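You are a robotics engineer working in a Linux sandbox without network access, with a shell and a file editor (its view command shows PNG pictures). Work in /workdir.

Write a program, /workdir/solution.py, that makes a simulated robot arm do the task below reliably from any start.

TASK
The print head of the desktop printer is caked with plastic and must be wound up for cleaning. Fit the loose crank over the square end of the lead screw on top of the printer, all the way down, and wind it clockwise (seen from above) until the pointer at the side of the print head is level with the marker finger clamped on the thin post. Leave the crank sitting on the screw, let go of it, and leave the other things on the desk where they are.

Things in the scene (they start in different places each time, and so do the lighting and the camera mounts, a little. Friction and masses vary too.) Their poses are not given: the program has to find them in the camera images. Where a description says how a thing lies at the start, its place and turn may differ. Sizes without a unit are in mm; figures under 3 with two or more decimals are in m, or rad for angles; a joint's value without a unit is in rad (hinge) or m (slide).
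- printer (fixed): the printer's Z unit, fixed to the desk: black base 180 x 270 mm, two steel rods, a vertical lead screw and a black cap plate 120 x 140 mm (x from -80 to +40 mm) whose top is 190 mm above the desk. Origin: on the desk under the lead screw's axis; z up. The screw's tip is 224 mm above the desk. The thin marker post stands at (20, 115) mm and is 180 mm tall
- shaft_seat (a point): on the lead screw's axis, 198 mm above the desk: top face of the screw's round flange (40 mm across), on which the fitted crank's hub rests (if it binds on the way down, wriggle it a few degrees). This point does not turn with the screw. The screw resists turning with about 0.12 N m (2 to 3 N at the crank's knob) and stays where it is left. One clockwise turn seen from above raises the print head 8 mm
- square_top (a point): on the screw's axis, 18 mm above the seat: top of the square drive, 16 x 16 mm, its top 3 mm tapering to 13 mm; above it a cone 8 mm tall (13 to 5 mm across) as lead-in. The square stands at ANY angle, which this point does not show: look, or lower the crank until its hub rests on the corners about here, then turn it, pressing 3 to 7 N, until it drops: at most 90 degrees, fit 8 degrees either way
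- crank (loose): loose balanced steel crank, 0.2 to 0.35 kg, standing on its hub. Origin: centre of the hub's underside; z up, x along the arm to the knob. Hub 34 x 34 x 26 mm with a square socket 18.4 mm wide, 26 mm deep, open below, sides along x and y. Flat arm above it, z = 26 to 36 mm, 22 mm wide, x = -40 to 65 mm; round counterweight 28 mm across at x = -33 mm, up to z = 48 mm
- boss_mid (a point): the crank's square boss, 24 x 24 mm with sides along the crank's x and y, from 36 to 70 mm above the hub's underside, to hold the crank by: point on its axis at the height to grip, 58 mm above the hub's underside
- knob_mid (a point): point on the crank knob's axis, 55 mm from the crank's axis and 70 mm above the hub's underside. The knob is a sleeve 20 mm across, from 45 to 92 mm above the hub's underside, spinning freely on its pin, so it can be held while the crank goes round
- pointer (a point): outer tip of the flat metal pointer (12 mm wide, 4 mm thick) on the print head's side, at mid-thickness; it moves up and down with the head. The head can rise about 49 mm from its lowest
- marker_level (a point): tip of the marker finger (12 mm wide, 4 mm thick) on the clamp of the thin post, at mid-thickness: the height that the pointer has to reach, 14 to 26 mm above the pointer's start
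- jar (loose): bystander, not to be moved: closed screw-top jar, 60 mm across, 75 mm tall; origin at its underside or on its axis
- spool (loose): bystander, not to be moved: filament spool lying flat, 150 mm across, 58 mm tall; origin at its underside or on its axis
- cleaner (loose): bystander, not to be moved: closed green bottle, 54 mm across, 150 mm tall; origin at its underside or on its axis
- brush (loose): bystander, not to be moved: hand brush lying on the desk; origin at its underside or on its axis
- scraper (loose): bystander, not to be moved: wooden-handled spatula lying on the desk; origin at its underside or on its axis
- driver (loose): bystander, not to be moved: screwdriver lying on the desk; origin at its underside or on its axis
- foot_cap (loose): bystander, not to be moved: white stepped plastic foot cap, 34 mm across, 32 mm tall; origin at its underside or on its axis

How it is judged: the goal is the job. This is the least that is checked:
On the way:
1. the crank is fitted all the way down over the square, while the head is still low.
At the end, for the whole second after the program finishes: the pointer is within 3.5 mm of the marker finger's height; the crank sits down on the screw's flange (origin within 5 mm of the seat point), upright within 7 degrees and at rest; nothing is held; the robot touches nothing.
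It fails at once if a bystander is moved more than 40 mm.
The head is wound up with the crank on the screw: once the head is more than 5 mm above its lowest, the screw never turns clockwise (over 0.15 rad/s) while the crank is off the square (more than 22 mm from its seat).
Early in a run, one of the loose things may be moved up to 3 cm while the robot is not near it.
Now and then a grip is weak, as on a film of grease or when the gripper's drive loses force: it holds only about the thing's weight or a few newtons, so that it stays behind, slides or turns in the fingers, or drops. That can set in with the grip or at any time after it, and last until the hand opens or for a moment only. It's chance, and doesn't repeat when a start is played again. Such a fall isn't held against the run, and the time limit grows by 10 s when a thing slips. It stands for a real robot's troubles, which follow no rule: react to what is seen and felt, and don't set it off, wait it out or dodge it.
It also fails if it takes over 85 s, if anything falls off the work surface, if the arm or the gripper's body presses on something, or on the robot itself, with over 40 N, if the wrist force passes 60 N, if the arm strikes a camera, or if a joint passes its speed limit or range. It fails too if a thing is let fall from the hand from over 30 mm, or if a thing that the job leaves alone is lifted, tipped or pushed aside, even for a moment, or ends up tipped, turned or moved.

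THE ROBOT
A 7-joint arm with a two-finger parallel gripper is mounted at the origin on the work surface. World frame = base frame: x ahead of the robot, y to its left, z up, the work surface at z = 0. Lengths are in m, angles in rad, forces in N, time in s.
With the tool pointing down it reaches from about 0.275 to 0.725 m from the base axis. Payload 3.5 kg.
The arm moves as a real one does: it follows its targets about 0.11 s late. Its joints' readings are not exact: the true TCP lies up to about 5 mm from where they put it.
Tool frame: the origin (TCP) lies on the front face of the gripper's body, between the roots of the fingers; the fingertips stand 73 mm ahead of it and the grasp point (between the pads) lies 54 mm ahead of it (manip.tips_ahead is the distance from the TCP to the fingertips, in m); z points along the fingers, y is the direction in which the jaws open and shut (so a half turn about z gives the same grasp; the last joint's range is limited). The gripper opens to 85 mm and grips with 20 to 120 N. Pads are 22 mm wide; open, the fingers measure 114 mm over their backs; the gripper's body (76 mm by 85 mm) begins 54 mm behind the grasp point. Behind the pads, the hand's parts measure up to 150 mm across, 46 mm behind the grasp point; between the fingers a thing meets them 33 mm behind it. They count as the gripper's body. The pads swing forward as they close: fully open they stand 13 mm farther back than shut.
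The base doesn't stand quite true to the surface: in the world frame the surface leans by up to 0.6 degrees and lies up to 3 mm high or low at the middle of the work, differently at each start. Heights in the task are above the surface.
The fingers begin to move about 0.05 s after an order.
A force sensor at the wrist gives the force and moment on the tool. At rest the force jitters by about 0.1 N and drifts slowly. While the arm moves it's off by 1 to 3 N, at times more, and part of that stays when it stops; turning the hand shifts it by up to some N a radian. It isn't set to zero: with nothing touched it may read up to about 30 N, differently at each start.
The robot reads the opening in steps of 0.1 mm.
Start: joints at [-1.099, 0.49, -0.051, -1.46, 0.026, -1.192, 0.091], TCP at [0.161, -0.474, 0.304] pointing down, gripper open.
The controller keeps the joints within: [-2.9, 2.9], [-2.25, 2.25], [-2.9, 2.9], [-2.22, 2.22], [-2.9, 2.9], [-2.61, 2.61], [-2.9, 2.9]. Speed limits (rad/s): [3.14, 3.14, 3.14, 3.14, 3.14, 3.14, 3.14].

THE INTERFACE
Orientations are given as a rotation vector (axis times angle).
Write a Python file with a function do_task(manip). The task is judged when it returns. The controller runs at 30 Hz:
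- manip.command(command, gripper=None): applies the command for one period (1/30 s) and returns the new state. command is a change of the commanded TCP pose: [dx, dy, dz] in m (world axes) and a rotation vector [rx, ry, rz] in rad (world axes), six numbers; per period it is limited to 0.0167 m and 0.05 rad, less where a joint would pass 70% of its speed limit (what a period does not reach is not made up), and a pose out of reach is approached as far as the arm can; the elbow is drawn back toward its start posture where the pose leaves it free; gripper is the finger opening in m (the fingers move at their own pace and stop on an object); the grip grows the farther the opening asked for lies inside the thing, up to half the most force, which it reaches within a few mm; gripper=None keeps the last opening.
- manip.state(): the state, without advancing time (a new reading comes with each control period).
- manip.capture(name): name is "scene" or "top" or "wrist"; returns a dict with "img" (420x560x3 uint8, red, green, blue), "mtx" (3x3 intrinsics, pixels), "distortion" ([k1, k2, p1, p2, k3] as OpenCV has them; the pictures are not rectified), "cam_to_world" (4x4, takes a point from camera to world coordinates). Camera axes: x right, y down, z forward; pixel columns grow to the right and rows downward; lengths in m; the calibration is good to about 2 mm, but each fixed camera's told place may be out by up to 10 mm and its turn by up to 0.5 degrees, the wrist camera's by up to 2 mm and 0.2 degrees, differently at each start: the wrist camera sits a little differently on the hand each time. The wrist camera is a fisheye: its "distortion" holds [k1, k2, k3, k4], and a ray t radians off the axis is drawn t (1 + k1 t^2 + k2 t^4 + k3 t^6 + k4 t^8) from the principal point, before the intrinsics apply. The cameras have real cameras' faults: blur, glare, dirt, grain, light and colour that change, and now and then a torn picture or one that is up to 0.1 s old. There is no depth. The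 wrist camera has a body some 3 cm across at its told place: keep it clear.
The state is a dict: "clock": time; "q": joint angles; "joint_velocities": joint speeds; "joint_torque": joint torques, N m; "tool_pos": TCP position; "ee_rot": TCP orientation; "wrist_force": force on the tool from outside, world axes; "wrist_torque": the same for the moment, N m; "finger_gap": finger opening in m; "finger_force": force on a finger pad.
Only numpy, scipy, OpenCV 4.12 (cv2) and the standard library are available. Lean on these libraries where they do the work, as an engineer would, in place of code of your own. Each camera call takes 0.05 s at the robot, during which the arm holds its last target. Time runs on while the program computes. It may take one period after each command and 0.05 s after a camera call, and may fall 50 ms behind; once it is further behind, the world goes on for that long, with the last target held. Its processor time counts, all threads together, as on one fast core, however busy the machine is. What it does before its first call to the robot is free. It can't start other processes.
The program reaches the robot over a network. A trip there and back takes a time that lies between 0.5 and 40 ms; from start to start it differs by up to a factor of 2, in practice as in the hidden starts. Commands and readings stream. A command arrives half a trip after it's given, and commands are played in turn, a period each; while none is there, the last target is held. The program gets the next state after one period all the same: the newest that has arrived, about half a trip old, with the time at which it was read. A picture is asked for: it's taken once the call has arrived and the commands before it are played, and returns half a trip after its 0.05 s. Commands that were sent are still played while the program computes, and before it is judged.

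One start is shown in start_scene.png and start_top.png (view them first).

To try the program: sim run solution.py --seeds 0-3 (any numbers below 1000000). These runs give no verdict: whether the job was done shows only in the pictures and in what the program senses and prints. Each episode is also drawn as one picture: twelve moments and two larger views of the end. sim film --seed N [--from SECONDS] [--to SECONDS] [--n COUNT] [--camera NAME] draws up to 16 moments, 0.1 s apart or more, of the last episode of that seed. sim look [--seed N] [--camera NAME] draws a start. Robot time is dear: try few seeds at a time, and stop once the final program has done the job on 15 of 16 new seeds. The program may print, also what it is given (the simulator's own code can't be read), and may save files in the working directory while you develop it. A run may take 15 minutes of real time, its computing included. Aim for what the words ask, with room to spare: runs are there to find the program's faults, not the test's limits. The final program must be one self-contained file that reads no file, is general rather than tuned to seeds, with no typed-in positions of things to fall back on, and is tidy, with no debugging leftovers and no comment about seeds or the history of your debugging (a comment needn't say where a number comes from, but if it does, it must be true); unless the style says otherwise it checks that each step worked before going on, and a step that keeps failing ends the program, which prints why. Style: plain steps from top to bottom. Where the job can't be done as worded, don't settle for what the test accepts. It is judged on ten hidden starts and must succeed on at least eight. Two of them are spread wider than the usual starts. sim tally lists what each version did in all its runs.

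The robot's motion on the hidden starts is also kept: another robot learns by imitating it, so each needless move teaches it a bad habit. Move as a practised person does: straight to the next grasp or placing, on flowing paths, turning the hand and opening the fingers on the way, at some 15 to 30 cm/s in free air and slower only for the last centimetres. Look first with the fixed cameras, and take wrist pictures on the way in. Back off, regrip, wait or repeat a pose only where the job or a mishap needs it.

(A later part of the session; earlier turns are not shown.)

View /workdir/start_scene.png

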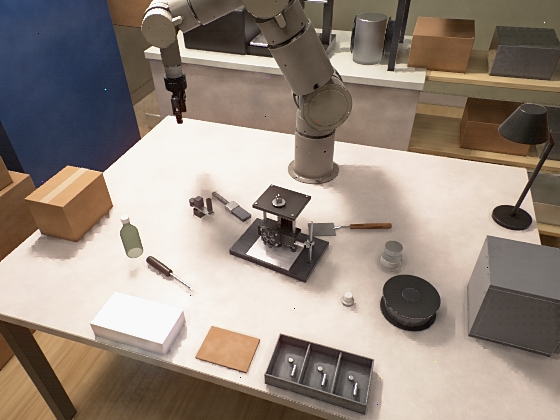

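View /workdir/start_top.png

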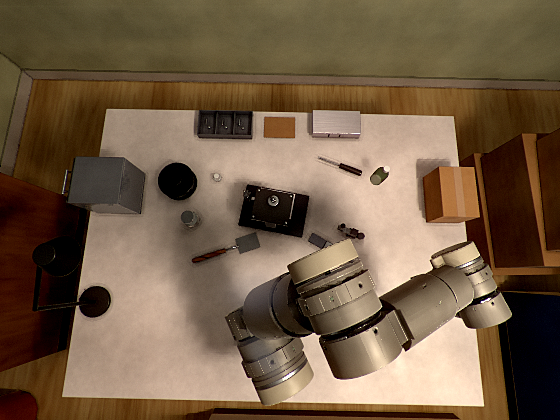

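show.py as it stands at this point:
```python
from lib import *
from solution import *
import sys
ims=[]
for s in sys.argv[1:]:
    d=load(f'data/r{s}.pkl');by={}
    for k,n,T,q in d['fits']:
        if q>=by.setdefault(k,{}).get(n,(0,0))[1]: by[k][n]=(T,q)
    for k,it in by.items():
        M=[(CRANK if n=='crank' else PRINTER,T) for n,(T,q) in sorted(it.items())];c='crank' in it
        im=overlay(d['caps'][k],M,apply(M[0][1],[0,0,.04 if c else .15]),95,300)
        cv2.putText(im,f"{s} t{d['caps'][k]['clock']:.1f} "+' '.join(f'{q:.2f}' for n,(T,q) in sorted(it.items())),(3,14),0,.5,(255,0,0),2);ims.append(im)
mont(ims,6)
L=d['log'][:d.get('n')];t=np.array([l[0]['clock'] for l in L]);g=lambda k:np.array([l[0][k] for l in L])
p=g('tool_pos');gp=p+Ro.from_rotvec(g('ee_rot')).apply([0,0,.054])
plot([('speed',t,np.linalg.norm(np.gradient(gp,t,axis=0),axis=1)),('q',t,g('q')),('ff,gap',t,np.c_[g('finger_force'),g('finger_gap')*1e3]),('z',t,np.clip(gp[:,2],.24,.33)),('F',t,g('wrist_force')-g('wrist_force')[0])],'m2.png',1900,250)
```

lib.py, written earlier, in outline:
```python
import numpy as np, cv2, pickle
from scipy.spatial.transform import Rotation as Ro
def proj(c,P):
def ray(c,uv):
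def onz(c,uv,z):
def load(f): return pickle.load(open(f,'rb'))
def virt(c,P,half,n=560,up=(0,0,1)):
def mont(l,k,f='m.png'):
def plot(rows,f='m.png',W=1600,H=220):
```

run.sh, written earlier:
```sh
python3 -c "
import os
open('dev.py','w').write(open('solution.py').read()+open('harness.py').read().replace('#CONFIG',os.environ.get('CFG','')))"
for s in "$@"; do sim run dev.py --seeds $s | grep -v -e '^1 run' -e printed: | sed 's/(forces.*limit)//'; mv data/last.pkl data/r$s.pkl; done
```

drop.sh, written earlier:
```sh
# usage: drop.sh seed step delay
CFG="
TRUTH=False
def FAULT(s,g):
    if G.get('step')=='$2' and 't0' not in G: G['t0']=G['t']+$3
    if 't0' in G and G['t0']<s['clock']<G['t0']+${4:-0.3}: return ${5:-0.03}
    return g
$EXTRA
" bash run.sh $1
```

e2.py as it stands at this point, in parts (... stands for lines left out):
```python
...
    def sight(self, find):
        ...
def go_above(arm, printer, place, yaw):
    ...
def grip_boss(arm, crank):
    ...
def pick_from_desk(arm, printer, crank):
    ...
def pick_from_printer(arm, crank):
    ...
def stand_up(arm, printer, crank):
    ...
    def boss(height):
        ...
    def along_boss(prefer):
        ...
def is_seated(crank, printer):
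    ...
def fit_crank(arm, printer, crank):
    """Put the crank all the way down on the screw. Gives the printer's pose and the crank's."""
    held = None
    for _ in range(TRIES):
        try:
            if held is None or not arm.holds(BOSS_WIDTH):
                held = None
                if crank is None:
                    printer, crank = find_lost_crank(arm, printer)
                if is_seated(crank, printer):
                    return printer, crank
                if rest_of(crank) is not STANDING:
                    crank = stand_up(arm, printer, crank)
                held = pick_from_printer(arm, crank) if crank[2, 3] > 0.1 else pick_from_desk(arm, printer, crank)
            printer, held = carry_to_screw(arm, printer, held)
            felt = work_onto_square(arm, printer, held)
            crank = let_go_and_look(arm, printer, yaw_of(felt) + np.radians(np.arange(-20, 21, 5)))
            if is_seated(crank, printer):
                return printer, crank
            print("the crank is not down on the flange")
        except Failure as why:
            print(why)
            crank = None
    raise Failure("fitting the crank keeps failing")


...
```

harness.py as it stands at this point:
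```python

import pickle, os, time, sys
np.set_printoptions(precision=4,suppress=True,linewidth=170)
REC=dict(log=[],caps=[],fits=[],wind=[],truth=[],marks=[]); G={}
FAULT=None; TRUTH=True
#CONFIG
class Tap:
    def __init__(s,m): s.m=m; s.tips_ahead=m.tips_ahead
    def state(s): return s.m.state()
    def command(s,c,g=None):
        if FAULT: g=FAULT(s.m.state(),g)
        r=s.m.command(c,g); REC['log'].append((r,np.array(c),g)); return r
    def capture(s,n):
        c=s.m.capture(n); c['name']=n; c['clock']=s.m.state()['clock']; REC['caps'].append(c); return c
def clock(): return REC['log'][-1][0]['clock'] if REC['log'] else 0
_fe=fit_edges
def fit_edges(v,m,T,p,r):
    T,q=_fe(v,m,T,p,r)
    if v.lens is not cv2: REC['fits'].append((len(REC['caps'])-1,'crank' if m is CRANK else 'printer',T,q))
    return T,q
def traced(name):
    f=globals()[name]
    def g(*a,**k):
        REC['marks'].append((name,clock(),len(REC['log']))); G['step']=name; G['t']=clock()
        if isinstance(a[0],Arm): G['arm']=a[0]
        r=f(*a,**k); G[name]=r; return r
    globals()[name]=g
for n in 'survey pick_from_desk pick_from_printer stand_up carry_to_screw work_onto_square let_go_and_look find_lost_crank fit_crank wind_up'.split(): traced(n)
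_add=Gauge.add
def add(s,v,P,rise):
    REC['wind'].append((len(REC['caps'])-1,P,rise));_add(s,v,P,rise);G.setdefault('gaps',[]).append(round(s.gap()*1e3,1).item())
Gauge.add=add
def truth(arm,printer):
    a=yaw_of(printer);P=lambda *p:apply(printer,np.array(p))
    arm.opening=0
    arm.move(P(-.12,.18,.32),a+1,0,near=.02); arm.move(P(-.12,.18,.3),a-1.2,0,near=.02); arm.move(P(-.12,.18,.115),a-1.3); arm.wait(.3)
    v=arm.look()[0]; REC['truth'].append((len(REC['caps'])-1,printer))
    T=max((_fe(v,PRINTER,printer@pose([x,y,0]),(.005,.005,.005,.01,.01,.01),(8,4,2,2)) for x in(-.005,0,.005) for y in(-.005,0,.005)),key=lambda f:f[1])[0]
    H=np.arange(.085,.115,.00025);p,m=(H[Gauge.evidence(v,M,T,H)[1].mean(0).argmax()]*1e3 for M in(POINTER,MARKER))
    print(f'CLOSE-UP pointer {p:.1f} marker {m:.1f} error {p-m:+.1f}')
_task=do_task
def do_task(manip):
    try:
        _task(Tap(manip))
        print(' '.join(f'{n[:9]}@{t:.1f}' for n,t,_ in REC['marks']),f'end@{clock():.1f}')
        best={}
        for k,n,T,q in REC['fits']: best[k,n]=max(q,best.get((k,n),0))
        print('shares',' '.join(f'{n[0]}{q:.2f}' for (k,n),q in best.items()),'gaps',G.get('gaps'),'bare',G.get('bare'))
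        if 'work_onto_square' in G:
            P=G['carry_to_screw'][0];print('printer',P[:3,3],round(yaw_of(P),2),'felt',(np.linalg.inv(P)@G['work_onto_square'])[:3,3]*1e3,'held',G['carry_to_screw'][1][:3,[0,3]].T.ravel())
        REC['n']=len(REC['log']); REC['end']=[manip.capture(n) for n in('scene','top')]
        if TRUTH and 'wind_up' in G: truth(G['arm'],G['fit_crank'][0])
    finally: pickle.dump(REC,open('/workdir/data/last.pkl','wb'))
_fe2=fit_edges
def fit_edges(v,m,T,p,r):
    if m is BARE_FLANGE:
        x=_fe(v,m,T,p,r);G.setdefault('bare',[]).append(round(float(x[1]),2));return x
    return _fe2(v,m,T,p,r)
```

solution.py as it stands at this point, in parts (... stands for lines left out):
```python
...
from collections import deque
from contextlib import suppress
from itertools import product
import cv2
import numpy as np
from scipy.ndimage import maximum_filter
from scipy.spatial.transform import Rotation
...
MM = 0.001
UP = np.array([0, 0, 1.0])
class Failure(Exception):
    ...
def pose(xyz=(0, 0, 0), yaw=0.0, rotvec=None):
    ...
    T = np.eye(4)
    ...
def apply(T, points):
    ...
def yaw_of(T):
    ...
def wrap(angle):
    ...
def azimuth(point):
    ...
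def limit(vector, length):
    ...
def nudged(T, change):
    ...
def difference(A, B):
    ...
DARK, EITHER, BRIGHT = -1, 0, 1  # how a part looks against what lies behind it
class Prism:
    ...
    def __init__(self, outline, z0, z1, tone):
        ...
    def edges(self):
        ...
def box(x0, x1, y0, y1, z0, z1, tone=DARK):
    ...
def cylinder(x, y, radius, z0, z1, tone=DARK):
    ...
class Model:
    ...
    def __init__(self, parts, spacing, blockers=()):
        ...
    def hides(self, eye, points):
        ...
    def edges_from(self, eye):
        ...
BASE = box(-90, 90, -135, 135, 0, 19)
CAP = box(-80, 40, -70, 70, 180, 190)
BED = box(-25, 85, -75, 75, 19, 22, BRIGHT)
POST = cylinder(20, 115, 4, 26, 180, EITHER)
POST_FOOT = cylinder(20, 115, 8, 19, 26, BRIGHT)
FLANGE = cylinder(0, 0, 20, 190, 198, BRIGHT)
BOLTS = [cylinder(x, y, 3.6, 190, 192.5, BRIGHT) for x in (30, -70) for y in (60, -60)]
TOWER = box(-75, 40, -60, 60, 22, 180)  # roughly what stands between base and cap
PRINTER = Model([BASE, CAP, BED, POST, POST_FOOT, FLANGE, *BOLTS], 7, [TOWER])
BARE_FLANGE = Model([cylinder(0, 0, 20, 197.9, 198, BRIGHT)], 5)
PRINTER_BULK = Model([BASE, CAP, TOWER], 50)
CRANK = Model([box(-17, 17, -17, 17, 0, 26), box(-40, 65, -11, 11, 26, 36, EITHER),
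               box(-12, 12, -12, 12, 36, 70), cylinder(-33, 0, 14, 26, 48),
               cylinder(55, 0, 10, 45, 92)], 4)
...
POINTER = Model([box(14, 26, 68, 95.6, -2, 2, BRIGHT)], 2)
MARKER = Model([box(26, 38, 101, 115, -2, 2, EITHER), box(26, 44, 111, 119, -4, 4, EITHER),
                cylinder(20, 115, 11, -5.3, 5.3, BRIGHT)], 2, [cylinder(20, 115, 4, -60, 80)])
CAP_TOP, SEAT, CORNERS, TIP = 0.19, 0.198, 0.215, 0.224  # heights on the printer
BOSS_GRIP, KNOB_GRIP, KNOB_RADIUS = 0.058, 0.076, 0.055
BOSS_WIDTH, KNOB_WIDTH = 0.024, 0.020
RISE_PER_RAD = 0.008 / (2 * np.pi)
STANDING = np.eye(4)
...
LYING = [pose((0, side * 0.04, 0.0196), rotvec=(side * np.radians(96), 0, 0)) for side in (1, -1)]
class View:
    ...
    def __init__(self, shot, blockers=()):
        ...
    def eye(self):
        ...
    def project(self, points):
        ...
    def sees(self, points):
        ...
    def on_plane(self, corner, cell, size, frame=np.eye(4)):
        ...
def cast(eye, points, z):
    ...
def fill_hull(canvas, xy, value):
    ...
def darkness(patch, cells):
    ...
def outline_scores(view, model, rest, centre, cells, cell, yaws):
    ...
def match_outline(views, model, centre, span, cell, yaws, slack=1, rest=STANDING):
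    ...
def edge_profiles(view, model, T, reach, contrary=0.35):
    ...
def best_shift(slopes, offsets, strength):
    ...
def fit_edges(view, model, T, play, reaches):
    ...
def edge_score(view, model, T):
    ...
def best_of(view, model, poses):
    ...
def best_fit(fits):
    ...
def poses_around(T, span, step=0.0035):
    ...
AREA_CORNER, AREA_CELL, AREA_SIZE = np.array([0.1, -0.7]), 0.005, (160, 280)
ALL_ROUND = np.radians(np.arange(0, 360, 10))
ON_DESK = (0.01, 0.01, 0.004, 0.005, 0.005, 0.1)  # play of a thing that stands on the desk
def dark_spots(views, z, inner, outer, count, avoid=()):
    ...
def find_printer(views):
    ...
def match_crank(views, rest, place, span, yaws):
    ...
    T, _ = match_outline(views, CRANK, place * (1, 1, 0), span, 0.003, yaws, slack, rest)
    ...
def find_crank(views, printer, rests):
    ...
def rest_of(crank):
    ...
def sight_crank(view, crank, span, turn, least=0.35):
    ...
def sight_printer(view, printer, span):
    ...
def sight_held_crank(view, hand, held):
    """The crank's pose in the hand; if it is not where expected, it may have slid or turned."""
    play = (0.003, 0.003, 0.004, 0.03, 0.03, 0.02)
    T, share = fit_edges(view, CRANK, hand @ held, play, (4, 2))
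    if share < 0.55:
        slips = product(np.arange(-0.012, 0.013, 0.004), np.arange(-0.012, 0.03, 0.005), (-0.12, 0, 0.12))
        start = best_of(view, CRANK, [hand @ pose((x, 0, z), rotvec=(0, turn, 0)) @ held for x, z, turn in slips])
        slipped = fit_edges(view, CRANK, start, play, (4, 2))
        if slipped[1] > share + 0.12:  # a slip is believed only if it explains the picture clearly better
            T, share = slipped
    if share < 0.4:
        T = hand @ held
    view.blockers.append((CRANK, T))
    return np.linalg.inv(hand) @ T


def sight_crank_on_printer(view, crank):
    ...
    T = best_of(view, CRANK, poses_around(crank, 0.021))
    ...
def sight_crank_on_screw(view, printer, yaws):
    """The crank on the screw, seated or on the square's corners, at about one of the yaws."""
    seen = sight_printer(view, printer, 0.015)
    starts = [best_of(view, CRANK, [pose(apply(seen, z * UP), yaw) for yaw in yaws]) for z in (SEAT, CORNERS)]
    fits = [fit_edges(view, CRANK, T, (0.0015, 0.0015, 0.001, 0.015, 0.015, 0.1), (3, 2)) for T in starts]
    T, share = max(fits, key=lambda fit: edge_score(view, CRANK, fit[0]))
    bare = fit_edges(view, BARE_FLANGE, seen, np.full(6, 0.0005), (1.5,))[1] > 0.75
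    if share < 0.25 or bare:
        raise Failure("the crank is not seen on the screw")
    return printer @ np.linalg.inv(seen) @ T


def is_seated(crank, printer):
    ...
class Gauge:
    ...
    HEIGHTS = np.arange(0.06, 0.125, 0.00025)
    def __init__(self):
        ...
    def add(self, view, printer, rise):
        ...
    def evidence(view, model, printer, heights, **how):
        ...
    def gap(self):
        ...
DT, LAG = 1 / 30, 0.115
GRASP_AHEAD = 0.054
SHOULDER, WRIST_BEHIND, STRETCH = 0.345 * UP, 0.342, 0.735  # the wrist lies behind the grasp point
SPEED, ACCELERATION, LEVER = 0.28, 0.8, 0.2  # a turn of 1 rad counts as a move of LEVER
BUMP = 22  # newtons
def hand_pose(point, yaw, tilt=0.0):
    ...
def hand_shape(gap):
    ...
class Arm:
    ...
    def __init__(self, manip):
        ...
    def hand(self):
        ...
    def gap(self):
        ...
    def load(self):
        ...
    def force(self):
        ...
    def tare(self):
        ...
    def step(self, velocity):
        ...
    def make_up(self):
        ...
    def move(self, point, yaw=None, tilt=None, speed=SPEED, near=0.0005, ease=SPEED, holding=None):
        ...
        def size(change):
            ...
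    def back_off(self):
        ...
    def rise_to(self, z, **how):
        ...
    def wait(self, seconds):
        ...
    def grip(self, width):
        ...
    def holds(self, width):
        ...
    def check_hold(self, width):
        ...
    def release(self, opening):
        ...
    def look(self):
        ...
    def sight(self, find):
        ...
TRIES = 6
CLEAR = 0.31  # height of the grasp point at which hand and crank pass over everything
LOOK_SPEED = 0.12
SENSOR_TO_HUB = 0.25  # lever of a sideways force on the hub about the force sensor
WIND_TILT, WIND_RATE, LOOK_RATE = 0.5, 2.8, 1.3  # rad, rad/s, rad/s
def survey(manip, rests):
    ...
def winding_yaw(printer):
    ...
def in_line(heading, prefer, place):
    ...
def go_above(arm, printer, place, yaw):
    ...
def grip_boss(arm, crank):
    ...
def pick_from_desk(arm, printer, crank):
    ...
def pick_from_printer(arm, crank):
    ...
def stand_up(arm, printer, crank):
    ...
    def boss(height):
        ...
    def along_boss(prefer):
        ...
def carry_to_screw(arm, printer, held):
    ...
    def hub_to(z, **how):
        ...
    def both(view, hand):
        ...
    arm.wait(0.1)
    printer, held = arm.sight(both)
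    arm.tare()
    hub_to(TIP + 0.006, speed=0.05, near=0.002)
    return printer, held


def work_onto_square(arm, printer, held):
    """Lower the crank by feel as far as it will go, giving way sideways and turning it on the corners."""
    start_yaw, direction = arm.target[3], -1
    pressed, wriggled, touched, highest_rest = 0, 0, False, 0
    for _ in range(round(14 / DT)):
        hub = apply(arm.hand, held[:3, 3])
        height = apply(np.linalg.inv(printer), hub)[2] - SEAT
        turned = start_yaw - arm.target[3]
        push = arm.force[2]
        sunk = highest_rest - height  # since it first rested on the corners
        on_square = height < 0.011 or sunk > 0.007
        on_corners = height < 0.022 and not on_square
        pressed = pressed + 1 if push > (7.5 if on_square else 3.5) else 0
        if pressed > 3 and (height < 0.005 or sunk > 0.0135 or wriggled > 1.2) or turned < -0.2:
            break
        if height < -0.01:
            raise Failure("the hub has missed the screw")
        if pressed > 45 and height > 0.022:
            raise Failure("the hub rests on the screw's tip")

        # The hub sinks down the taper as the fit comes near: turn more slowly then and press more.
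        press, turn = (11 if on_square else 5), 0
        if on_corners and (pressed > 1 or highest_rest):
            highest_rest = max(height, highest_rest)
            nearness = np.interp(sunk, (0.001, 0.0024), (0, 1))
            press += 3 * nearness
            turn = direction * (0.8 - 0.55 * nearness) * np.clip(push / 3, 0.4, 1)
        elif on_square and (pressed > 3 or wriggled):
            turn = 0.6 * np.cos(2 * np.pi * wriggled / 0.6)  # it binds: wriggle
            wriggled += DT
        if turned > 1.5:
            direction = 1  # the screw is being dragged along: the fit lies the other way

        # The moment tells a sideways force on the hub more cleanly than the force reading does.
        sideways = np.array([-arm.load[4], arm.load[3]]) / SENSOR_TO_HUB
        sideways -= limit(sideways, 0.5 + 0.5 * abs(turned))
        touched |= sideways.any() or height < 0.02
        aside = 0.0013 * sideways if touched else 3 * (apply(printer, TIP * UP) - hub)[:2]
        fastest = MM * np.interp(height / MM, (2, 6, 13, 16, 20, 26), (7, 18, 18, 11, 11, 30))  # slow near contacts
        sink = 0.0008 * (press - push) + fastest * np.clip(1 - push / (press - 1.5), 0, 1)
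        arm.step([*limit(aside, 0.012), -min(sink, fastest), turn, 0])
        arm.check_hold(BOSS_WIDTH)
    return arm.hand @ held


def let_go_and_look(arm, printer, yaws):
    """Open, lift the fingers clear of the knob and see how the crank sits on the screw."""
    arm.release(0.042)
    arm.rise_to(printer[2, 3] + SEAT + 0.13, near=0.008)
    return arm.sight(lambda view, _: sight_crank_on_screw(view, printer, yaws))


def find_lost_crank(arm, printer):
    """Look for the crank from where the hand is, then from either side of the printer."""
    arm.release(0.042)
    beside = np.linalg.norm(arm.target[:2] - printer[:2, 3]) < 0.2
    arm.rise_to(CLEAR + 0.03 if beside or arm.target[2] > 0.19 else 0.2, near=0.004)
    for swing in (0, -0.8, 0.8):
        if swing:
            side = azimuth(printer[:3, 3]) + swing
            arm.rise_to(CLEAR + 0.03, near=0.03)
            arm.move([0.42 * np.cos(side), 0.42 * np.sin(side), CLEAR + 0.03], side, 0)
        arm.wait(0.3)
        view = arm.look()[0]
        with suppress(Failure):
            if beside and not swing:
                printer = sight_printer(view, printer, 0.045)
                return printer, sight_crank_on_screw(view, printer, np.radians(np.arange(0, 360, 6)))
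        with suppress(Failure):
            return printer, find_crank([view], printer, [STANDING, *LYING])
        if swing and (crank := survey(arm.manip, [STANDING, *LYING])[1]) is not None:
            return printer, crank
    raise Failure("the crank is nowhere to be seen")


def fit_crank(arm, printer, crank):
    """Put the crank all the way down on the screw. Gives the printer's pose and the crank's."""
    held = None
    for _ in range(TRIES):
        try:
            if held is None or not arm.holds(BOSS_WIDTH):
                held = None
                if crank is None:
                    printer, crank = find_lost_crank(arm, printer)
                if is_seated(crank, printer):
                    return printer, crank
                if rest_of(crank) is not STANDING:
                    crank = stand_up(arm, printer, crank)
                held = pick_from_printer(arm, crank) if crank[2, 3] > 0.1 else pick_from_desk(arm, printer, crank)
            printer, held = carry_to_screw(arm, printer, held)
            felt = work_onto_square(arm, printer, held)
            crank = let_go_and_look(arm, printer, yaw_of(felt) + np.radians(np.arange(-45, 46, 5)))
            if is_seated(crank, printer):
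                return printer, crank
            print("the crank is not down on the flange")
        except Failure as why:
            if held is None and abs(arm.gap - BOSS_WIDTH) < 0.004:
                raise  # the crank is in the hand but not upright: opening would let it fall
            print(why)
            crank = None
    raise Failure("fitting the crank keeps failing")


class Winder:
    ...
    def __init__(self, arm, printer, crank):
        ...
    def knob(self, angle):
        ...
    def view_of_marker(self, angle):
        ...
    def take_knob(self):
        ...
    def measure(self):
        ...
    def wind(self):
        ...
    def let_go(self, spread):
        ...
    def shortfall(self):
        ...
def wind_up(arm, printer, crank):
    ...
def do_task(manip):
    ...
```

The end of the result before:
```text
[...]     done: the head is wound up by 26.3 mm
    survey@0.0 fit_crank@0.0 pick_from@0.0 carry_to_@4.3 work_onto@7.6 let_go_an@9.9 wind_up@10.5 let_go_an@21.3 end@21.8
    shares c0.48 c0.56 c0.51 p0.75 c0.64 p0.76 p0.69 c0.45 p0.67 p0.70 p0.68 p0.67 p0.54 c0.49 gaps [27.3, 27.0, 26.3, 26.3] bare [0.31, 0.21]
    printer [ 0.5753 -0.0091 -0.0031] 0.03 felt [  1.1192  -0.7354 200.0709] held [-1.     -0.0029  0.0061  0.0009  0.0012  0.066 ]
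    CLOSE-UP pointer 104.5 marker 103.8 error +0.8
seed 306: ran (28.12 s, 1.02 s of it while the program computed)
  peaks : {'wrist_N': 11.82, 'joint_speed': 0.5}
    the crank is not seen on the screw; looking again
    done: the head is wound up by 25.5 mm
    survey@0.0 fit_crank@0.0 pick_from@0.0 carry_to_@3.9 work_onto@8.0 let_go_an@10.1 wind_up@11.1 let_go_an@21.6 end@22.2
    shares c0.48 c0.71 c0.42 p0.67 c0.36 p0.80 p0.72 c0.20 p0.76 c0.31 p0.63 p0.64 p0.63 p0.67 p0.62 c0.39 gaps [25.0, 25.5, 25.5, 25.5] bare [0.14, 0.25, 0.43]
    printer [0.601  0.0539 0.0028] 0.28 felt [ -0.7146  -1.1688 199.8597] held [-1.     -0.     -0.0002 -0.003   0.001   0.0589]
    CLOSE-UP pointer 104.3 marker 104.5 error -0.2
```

```bash
cd /workdir && mkdir -p keep && cp data/r300.pkl data/r306.pkl data/r206.pkl keep/
for t in "300 0.006" "306 0.008" "206 -0.007"; do set -- $t; CFG="
TRUTH=False
_w=work_onto_square
def work_onto_square(a,p,h): return _w(a,p,pose([0,0,-($2)])@h)
def wind_up(a,p,c): print('seat',(np.linalg.inv(p)@c)[:3,3]);return 0
" bash run.sh $1 | grep -v drawn; done
CFG="
TRUTH=False
_w=work_onto_square
def work_onto_square(arm,printer,held):
    if G.get('once'): return _w(arm,printer,held)
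    G['once']=1
    for i in range(15): arm.step([0,0,0,-.7,0])
    while arm.force[2]<3: arm.step([0,0,-.012,0,0])
    print('rest',(np.linalg.inv(printer)@arm.hand@held)[:3,3]); return arm.hand@held
def wind_up(a,p,c): print('seat',(np.linalg.inv(p)@c)[:3,3]);return 0
" bash run.sh 300 206 | grep -v drawn
```

```text
seed 300: ran (12.48 s, 0.46 s of it while the program computed)
  peaks : {'wrist_N': 22.35, 'joint_speed': 0.4}
    seat [ 0.0004 -0.0011  0.1982]
    done: the head is wound up by 0.0 mm
    survey@0.0 fit_crank@0.0 pick_from@0.0 carry_to_@3.3 work_onto@6.8 let_go_an@10.3 wind_up@10.9 end@10.9
    shares c0.59 c0.77 c0.70 p0.72 c0.66 p0.77 p0.79 c0.64 gaps None bare [0.39]
    printer [ 0.4999 -0.0155  0.0002] -0.21 felt [  1.6208  -2.4964 202.9785] held [ 1.     -0.0029  0.0078 -0.0029  0.0018  0.0664]
seed 306: ran (13.86 s, 0.88 s of it while the program computed)
  peaks : {'wrist_N': 10.39, 'joint_speed': 0.43}
    the crank is not seen on the screw; looking again
    seat [-0.0003 -0.0012  0.198 ]
    done: the head is wound up by 0.0 mm
    survey@0.0 fit_crank@0.0 pick_from@0.0 carry_to_@3.9 work_onto@8.1 let_go_an@11.3 wind_up@12.3 end@12.3
    shares c0.48 c0.64 c0.41 p0.68 c0.47 p0.82 p0.72 c0.17 p0.73 c0.31 gaps None bare [0.22, 0.25]
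    printer [0.601  0.0539 0.0028] 0.28 felt [ -0.6849  -1.1575 197.3221] held [-1.     -0.0003 -0.0057 -0.0029  0.0015  0.0581]
seed 206: ran (13.31 s, 0.79 s of it while the program computed)
  peaks : {'wrist_N': 14.35, 'joint_speed': 0.38}
    seat [ 0.0004 -0.0001  0.1979]
    done: the head is wound up by 0.0 mm
    survey@0.0 fit_crank@0.0 pick_from@0.0 carry_to_@4.4 work_onto@7.6 let_go_an@11.2 wind_up@11.8 end@11.8
    shares c0.59 c0.78 c0.71 p0.76 c0.75 p0.87 p0.74 c0.68 gaps None bare [0.5]
    printer [ 0.6244 -0.0073 -0.001 ] -0.15 felt [  1.2327   0.1753 189.944 ] held [ 1.     -0.0007  0.0039 -0.0031  0.0004  0.0667]
seed 300: ran (12.69 s, 0.78 s of it while the program computed)
  peaks : {'wrist_N': 7.94, 'joint_speed': 0.4}
    rest [ 0.0006 -0.0014  0.2156]
    the crank is not seen on the screw; looking again
    the crank is not seen on the screw; looking again
    the crank is not seen on the screw
    seat [ 0.0008 -0.0001  0.1981]
    done: the head is wound up by 0.0 mm
    survey@0.0 fit_crank@0.0 pick_from@0.0 carry_to_@3.3 work_onto@6.8 let_go_an@9.1 find_lost@10.3 wind_up@11.1 end@11.1
    shares c0.48 c0.69 c0.75 p0.70 c0.72 p0.79 p0.73 c0.16 p0.70 c0.25 p0.74 c0.22 p0.70 c0.36 gaps None bare [0.67, 0.72, 0.72, 0.75]
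    printer [ 0.5    -0.0155  0.0004] -0.21 felt [  0.5792  -1.3857 215.5653] held [ 0.9999 -0.0047  0.0091 -0.0025  0.0018  0.066 ]
seed 206: ran (11.87 s, 0.78 s of it while the program computed)
  peaks : {'wrist_N': 7.58, 'joint_speed': 0.38}
    rest [-0.0003 -0.0011  0.2156]
    seat [0.0006 0.     0.1982]
    done: the head is wound up by 0.0 mm
    survey@0.0 fit_crank@0.0 pick_from@0.0 carry_to_@4.4 work_onto@7.6 let_go_an@9.8 wind_up@10.3 end@10.3
    shares c0.59 c0.78 c0.70 p0.72 c0.75 p0.84 p0.82 c0.43 gaps None bare [0.47]
    printer [ 0.6244 -0.0073 -0.0012] -0.15 felt [ -0.3269  -1.1027 215.6139] held [ 1.     -0.0027  0.0018 -0.0028  0.0004  0.0659]
```

```bash
cd /workdir && python3 show.py 300 206 && cp m.png m3.png && python3 -c "
from lib import *
ims=[]
for s,p in((300,[.495,-.02,.22]),(206,[.62,-.008,.22])):
    d=load(f'data/r{s}.pkl');ims.append(overlay(d['end'][0],[],np.array(p),40,450))
d=load('keep/r300.pkl');ims.append(overlay(d['end'][0],[],np.array([.495,-.02,.22]),40,450))
mont(ims,3)"
```

View /workdir/m3.png

View /workdir/m.png

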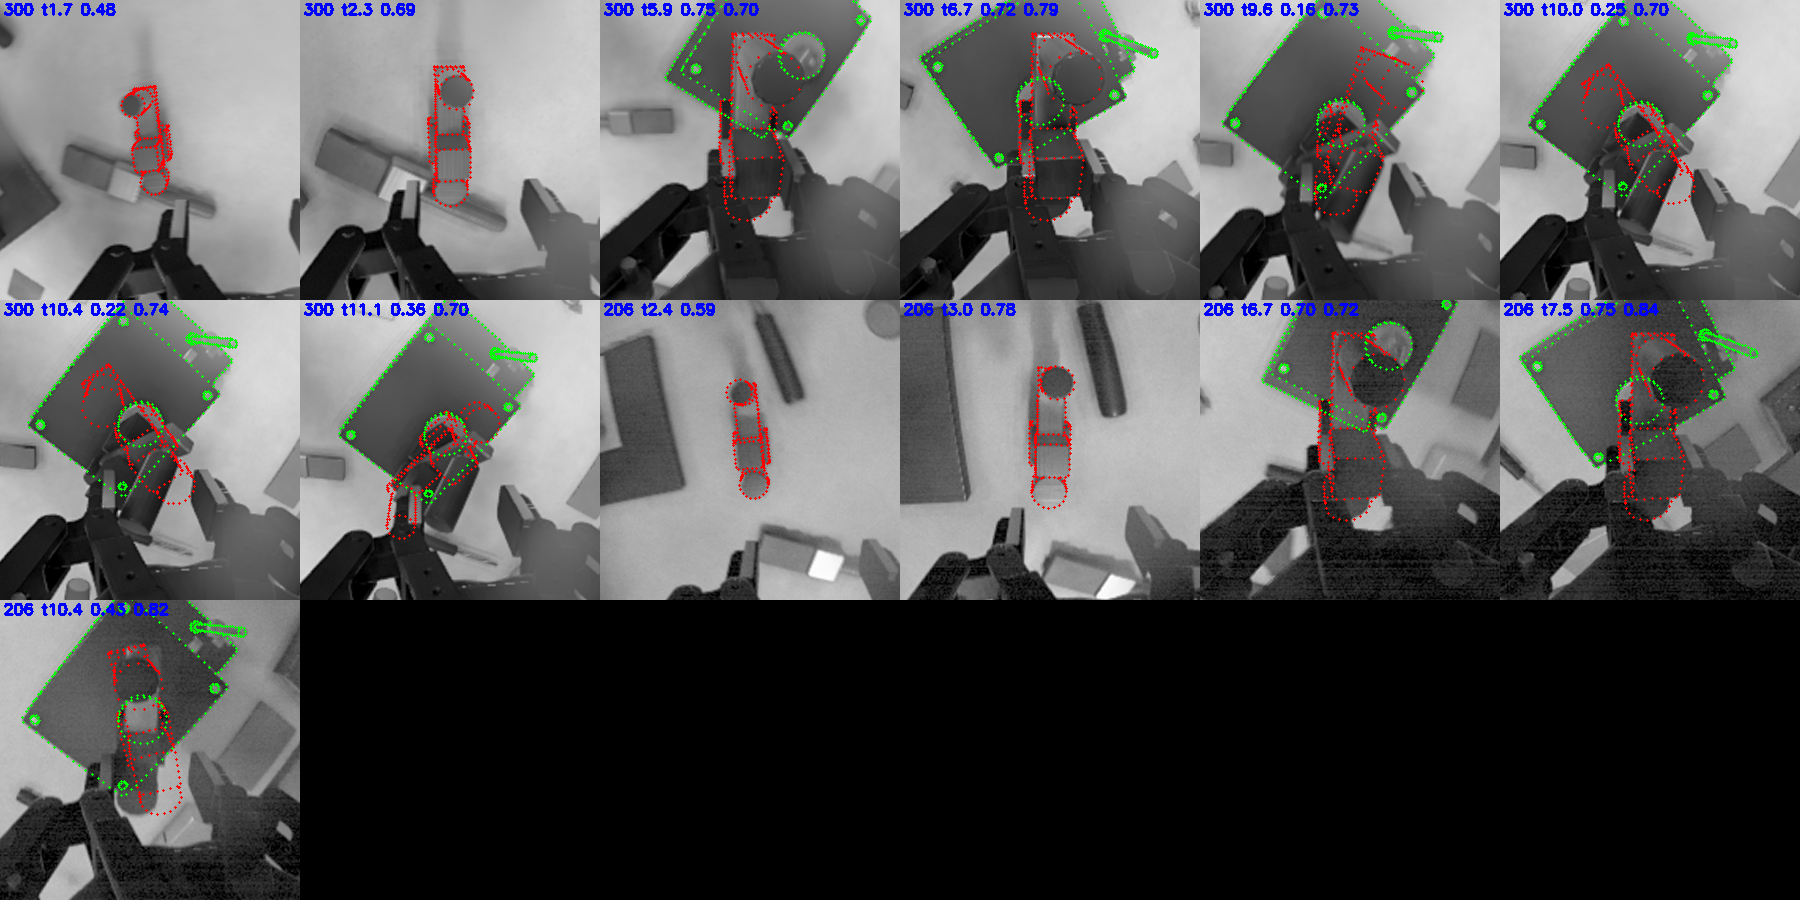

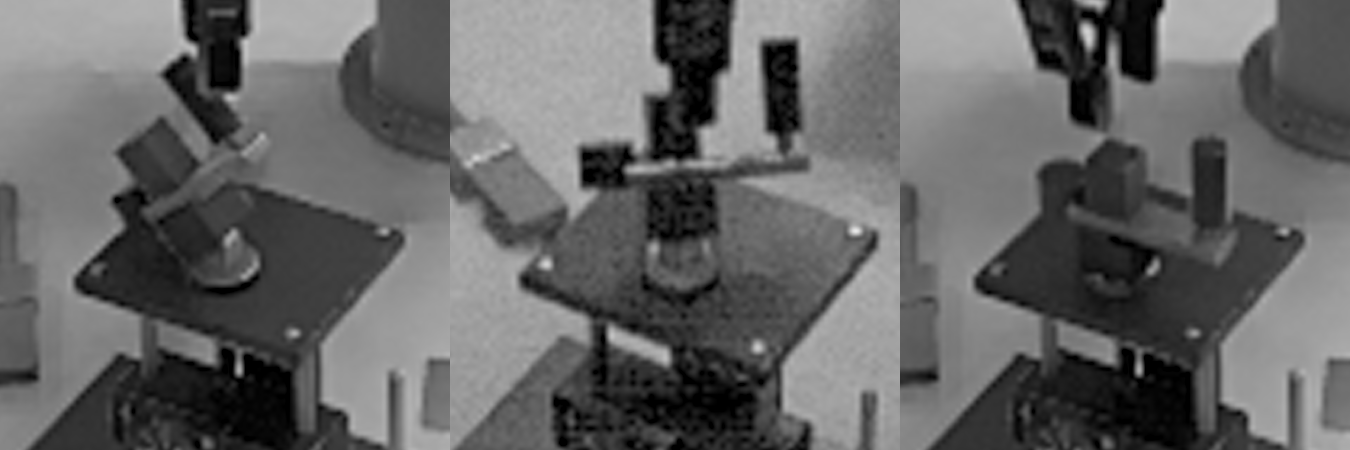

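```bash
cd /workdir && cp data/r206.pkl data/oncorner206.pkl && cp data/r300.pkl data/toppled300.pkl && cp keep/*.pkl data/ && cat > t7.py <<'E'
from lib import *
from solution import *
import glob
def run(name,d,k,P,yaw):
    H=lambda s:pose(s['tool_pos'],rotvec=s['ee_rot'])@pose([0,0,.054])
    mount=np.linalg.inv(H(d['log'][0][0]))@d['caps'][0]['cam_to_world'];c=d['caps'][k];o=[]
    v=View(c,[(hand_shape(.042),c['cam_to_world']@np.linalg.inv(mount))])
    seen=sight_printer(v,P,.015);yaws=yaw+np.radians(np.arange(-20,21,5))
    T=best_of(v,CRANK,[pose(apply(seen,SEAT*UP),y) for y in yaws]);T,q=fit_edges(v,CRANK,T,(.0015,.0015,.001,.015,.015,.1),(3,2));s0=edge_score(v,CRANK,T)
    for lean in (0.07,0.12):
        Ts=[pose(apply(seen,CORNERS*UP),rotvec=(a,b,0))@pose(yaw=y) for y in yaws[::2] for a in(-lean,0,lean) for b in (-lean,0,lean)]
        T2,q2=fit_edges(v,CRANK,best_of(v,CRANK,Ts),(.0015,.0015,.001,.05,.05,.1),(4,2));o.append(f'{q2:.2f} r{edge_score(v,CRANK,T2)/s0:.2f} tilt {np.arccos(T2[2,2]):.2f}')
    print(name,k,f'seat {q:.2f}',*o,'bare %.2f'%fit_edges(v,BARE_FLANGE,seen,np.full(6,.0005),(1.5,))[1],sep=' | ')
for f in sorted(glob.glob('data/r[123]??.pkl'))+['data/oncorner206.pkl','data/toppled300.pkl']:
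    d=load(f);M=d['marks']
    for i,m in enumerate(M):
        if m[0]!='let_go_and_look':continue
        t1=M[i+1][1] if i+1<len(M) else 99
        for k in sorted({x[0] for x in d['fits'] if m[1]<d['caps'][x[0]]['clock']<=t1+.1 and x[1]=='crank'}):
            B=lambda n:max((x for x in d['fits'] if x[0]==k and x[1]==n),key=lambda x:x[3])[2]
            run(f[5:9],d,k,B('printer'),yaw_of(B('crank')))
        break
E
python3 t7.py
```

```text
r100 | 9 | seat 0.56 | 0.51 r1.01 tilt 0.07 | 0.26 r0.92 tilt 0.14 | bare 0.28
r101 | 7 | seat 0.68 | 0.49 r0.88 tilt 0.08 | 0.42 r0.82 tilt 0.18 | bare 0.33
r102 | 7 | seat 0.63 | 0.54 r0.91 tilt 0.06 | 0.46 r0.92 tilt 0.11 | bare 0.25
r103 | 7 | seat 0.67 | 0.52 r0.87 tilt 0.08 | 0.53 r0.90 tilt 0.03 | bare 0.33
r104 | 7 | seat 0.57 | 0.46 r0.91 tilt 0.06 | 0.44 r0.87 tilt 0.00 | bare 0.32
r105 | 8 | seat 0.71 | 0.51 r0.87 tilt 0.06 | 0.41 r0.89 tilt 0.09 | bare 0.43
r106 | 7 | seat 0.72 | 0.53 r0.92 tilt 0.08 | 0.53 r0.87 tilt 0.02 | bare 0.50
r107 | 7 | seat 0.68 | 0.52 r0.87 tilt 0.02 | 0.52 r0.87 tilt 0.02 | bare 0.44
r108 | 7 | seat 0.64 | 0.46 r0.92 tilt 0.11 | 0.38 r0.80 tilt 0.03 | bare 0.19
r109 | 7 | seat 0.73 | 0.58 r0.88 tilt 0.02 | 0.58 r0.88 tilt 0.02 | bare 0.36
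r110 | 7 | seat 0.66 | 0.50 r0.91 tilt 0.06 | 0.48 r0.86 tilt 0.01 | bare 0.22
r111 | 7 | seat 0.80 | 0.52 r0.88 tilt 0.08 | 0.48 r0.84 tilt 0.15 | bare 0.31
r112 | 7 | seat 0.72 | 0.56 r0.82 tilt 0.07 | 0.50 r0.76 tilt 0.02 | bare 0.36
r113 | 7 | seat 0.71 | 0.60 r0.89 tilt 0.06 | 0.57 r0.87 tilt 0.02 | bare 0.31
r114 | 7 | seat 0.69 | 0.36 r0.94 tilt 0.11 | 0.30 r0.89 tilt 0.12 | bare 0.39
r115 | 7 | seat 0.69 | 0.54 r0.86 tilt 0.06 | 0.46 r0.78 tilt 0.01 | bare 0.50
r206 | 9 | seat 0.69 | 0.61 r0.91 tilt 0.07 | 0.62 r0.91 tilt 0.10 | bare 0.39
r300 | 7 | seat 0.61 | 0.49 r0.90 tilt 0.05 | 0.48 r0.81 tilt 0.13 | bare 0.44
r302 | 7 | seat 0.61 | 0.41 r0.79 tilt 0.07 | 0.43 r0.77 tilt 0.10 | bare 0.36
r305 | 7 | seat 0.42 | 0.43 r0.93 tilt 0.01 | 0.43 r0.93 tilt 0.01 | bare 0.31
r306 | 7 | seat 0.22 | 0.13 r0.88 tilt 0.08 | 0.17 r0.88 tilt 0.12 | bare 0.14
r306 | 8 | seat 0.32 | 0.26 r0.89 tilt 0.08 | 0.25 r0.96 tilt 0.12 | bare 0.25
onco | 7 | seat 0.42 | 0.47 r0.99 tilt 0.01 | 0.54 r1.06 tilt 0.17 | bare 0.50
topp | 7 | seat 0.14 | 0.17 r1.04 tilt 0.02 | 0.17 r1.04 tilt 0.02 | bare 0.67
topp | 8 | seat 0.19 | 0.21 r1.09 tilt 0.09 | 0.18 r1.06 tilt 0.14 | bare 0.75
topp | 9 | seat 0.21 | 0.23 r1.07 tilt 0.12 | 0.23 r1.04 tilt 0.13 | bare 0.72
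```

```bash
cd /workdir && python3 - <<'E'
s=open('solution.py').read()
def sub(a,b):
    global s
    assert s.count(a)==1,a
    s=s.replace(a,b)
a=s.index("    starts = [best_of(view, CRANK, [pose(apply(seen, z * UP)")
b=s.index('        raise Failure("the crank is not seen on the screw")')
s=s[:a]+'''    seated = [pose(apply(seen, SEAT * UP), yaw) for yaw in yaws]
    leaning = [pose(apply(seen, CORNERS * UP), rotvec=(*lean, 0)) @ pose(yaw=yaw)
               for lean in product((-0.12, 0, 0.12), repeat=2) for yaw in yaws[::2]]
    fits = [fit_edges(view, CRANK, best_of(view, CRANK, poses), (0.0015, 0.0015, 0.001, lean, lean, 0.1), (4, 2))
            for poses, lean in ((seated, 0.015), (leaning, 0.05))]
    T, share = max(fits, key=lambda fit: edge_score(view, CRANK, fit[0]))
    bare = fit_edges(view, BARE_FLANGE, seen, np.full(6, 0.0005), (1.5,))[1] > 0.62
    if share < (0.48 if bare else 0.25):
'''+s[b:]
sub("np.arange(-45, 46, 5)","np.arange(-20, 21, 5)")
sub(''' or wriggled > 1.2) or turned < -0.2:
            break
        if height < -0.01:
            raise Failure("the hub has missed the screw")
''',''' or wriggled > 1.2):
            return
''')
sub('''the fit lies the other way
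''','''the fit lies the other way
        if turned < -0.2 or height < -0.01:
            break
''')
sub('''        arm.check_hold(BOSS_WIDTH)
    return arm.hand @ held
''','''        arm.check_hold(BOSS_WIDTH)
    raise Failure("the crank does not go down over the square")
''')
sub("np.arange(-0.012, 0.03, 0.005)","np.arange(-0.022, 0.03, 0.005)")
sub('''            felt = work_onto_square(arm, printer, held)
            crank = let_go_and_look(arm, printer, yaw_of(felt) + np''','''            work_onto_square(arm, printer, held)
            expected, held = held, sight_held_crank(*arm.look(), held)
            if held[2, 3] < expected[2, 3] - 0.007:
                print("the fingers have slid down the crank; fitting on")
                work_onto_square(arm, printer, held)
            crank = let_go_and_look(arm, printer, yaw_of(arm.hand @ held) + np''')
open('solution.py','w').write(s)
h=open('harness.py').read()
h=h.replace("'felt',(np.linalg.inv(P)@G['work_onto_square'])[:3,3]*1e3,","")
h+='''
_sh=sight_held_crank
def sight_held_crank(v,h,held):
    r=_sh(v,h,held);print('held',held[:3,3]*1e3,'->',r[:3,3]*1e3,round(r[0,2],2));return r
'''
open('harness.py','w').write(h)
E
awk 'length>120' solution.py
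cat > t8.py <<'E'
from lib import *
from solution import *
import glob,time
for f in sorted(glob.glob('data/r[123]??.pkl'))+['data/oncorner206.pkl','data/toppled300.pkl']:
    d=load(f);M=d['marks'];o=[]
    H=lambda s:pose(s['tool_pos'],rotvec=s['ee_rot'])@pose([0,0,.054]);mount=np.linalg.inv(H(d['log'][0][0]))@d['caps'][0]['cam_to_world']
    for i,m in enumerate(M):
        if m[0] not in('let_go_and_look','find_lost_crank'):continue
        t1=M[i+1][1] if i+1<len(M) else 99
        for k in sorted({x[0] for x in d['fits'] if m[1]<d['caps'][x[0]]['clock']<=t1+.1 and x[1]=='crank'}):
            B=lambda n:max((x for x in d['fits'] if x[0]==k and x[1]==n),key=lambda x:x[3])[2];c=d['caps'][k]
            v=View(c,[(hand_shape(.042),c['cam_to_world']@np.linalg.inv(mount))]);t=time.time()
            for Y in (np.arange(-20,21,5),np.arange(0,360,6)):
                try:o.append(str(is_seated(sight_crank_on_screw(v,B('printer'),yaw_of(B('crank'))+np.radians(Y)),B('printer')))[0])
                except Failure:o.append('-')
    print(f[5:9],*o,end='; ')
E
python3 t8.py
```

```text
r100 T T T T; r101 T T T T; r102 T T T T; r103 T T T T; r104 T T T T; r105 T T T T; r106 T T T T; r107 T T T T; r108 T T T T; r109 T T T T; r110 T T T T; r111 T T T T; r112 T T T T; r113 T T T T; r114 T T T T; r115 T T T T; r206 T T T T; r300 T T; r302 T T T T; r305 T T T T; r306 - - T T T T; onco F F; topp - - - - - - - - - -;
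```

```bash
cd /workdir && export EXTRA="
def wind_up(a,p,c): print('seat',(np.linalg.inv(p)@c)[:3,3]);return 0"
bash drop.sh 300 work_onto_square 0.9 2.6 0.0262 | grep -v drawn; cp data/r300.pkl data/f1.pkl
bash drop.sh 109 work_onto_square 0.9 2.4 0.0262 | grep -v drawn; cp data/r109.pkl data/f2.pkl
CFG="
TRUTH=False
_w=work_onto_square
def work_onto_square(arm,printer,held):
    if G.get('once'): return _w(arm,printer,held)
    G['once']=1
    for i in range(15): arm.step([0,0,0,-.7,0])
    while arm.force[2]<3: arm.step([0,0,-.012,0,0])
    print('rest',(np.linalg.inv(printer)@arm.hand@held)[:3,3])
$EXTRA
" bash run.sh 206 | grep -v drawn;  cp data/r206.pkl data/f3.pkl
python3 -c "
from lib import *
ims=[]
for s,p in((1,[.495,-.02,.22]),(2,[.625,.11,.22]),(3,[.62,-.008,.22])):
    d=load(f'data/f{s}.pkl');ims.append(overlay(d['end'][0],[],np.array(p),40,450))
mont(ims,3)"
```

View /workdir/m.png

```text
seed 300: ran (17.47 s, 2.2 s of it while the program computed)
  peaks : {'wrist_N': 10.7, 'joint_speed': 0.4}
    held [-4.2485  0.     65.0913] -> [-3.513   1.5678 65.5549] 0.01
    held [-3.513   1.5678 65.5549] -> [-4.1018  1.7352 65.832 ] 0.02
    held [-4.1018  1.7352 65.832 ] -> [-4.1018  1.7352 65.832 ] 0.02
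    the crank is not down on the flange
    the crank is not seen on top of the printer; looking again
    the crank is not seen on top of the printer; looking again
    the crank is not seen on top of the printer
    the crank is not seen on top of the printer; looking again
    the crank is not seen on top of the printer; looking again
    the crank is not seen on top of the printer
    seat [ 0.0003 -0.      0.198 ]
    done: the head is wound up by 0.0 mm
    survey@0.0 fit_crank@0.0 pick_from@0.0 carry_to_@3.3 work_onto@6.8 let_go_an@9.8 pick_from@10.6 find_lost@12.3 pick_from@12.8 find_lost@15.1 wind_up@15.7 end@15.7
    shares c0.56 c0.75 c0.69 p0.71 c0.73 p0.77 c0.49 p0.64 c0.25 c0.25 c0.25 c0.32 p0.64 c0.28 c0.33 c0.38 c0.36 p0.71 c0.48 gaps None bare [0.33, 0.47, 0.33]
    printer [ 0.5001 -0.0155  0.0002] -0.21 held [ 0.9998 -0.0029  0.0171 -0.0041  0.0017  0.0658]
seed 109: ran (34.03 s, 7.68 s of it while the program computed)
  peaks : {'wrist_N': 9.57, 'joint_speed': 0.43}
    held [-1.2382  0.     63.4652] -> [-1.4538  2.398  62.9502] 0.01
    held [-1.4538  2.398  62.9502] -> [-1.2811  2.2663 62.6583] 0.01
    held [-1.2811  2.2663 62.6583] -> [-3.2294  2.115  62.2519] 0.01
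    the crank is not down on the flange
    the crank is not seen on top of the printer; looking again
    the crank is not seen on top of the printer; looking again
    the crank is not seen on top of the printer
    the wrist camera does not see the crank where expected; looking again
    the wrist camera does not see the crank where expected; looking again
    the wrist camera does not see the crank where expected
    the wrist camera does not see the crank where expected; looking again
    the wrist camera does not see the crank where expected; looking again
    the wrist camera does not see the crank where expected
    the wrist camera does not see the crank where expected; looking again
    the wrist camera does not see the crank where expected; looking again
    the wrist camera does not see the crank where expected
    the wrist camera does not see the crank where expected; looking again
    the wrist camera does not see the crank where expected; looking again
    the wrist camera does not see the crank where expected
    stopped: fitting the crank keeps failing
    survey@0.0 fit_crank@0.0 pick_from@0.0 carry_to_@5.3 work_onto@8.3 let_go_an@11.1 pick_from@11.9 find_lost@13.5 pick_from@17.3 find_lost@21.3 pick_from@22.5 find_lost@24.9 pick_from@26.2 find_lost@28.6 pick_from@29.8 end@32.2
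    shares c0.48 c0.74 c0.66 p0.68 c0.60 p0.86 c0.54 p0.64 c0.56 c0.24 c0.22 c0.22 p0.88 c0.39 c0.40 c0.38 c0.35 c0.38 c0.37 c0.44 c0.45 c0.46 c0.35 c0.36 c0.46 c0.45 c0.40 c0.39 c0.37 c0.47 c0.52 c0.42 c0.37 c0.41 gaps None bare [0.47, 1.0]
    printer [0.6284 0.1164 0.002 ] -0.15 held [ 0.9999  0.0098  0.0139 -0.0013  0.0023  0.0627]
seed 206: ran (36.1 s, 2.25 s of it while the program computed)
  peaks : {'wrist_N': 12.59, 'joint_speed': 0.7}
    held [-3.9888  0.     65.7133] -> [-2.745   0.6013 65.6772] 0.01
    held [-2.745   0.6013 65.6772] -> [-3.0659  0.4499 66.6747] 0.0
    rest [-0.0005 -0.0013  0.2146]
    held [-3.0659  0.4499 66.6747] -> [-2.8055  0.1546 65.3987] 0.01
    the crank is not down on the flange
    the crank is not seen on top of the printer; looking again
    the crank is not seen on top of the printer; looking again
    the crank is not seen on top of the printer
    held [ 2.0299  0.     56.6246] -> [ 0.891   1.3904 57.0483] -0.01
    held [ 0.891   1.3904 57.0483] -> [ 0.7594  1.679  56.8033] -0.01
    held [ 0.7594  1.679  56.8033] -> [ 0.7391  2.1365 57.6347] -0.01
    seat [0.0006 0.0001 0.1981]
    done: the head is wound up by 0.0 mm
    survey@0.0 fit_crank@0.0 pick_from@0.0 carry_to_@4.4 work_onto@7.6 let_go_an@9.9 pick_from@10.5 find_lost@12.0 stand_up@12.5 pick_from@23.3 carry_to_@28.7 work_onto@30.2 let_go_an@33.8 wind_up@34.5 end@34.5
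    shares c0.59 c0.78 c0.71 p0.76 c0.75 p0.87 c0.77 p0.79 c0.61 c0.27 c0.30 c0.27 p0.93 c0.84 c0.74 c0.75 c0.67 c0.78 p0.76 c0.77 p0.84 c0.83 p0.83 c0.76 gaps None bare [0.44, 1.0, 0.39]
    printer [ 0.6244 -0.0077 -0.0016] -0.15 held [ 1.     -0.0004 -0.0051  0.0008  0.0017  0.0568]
```

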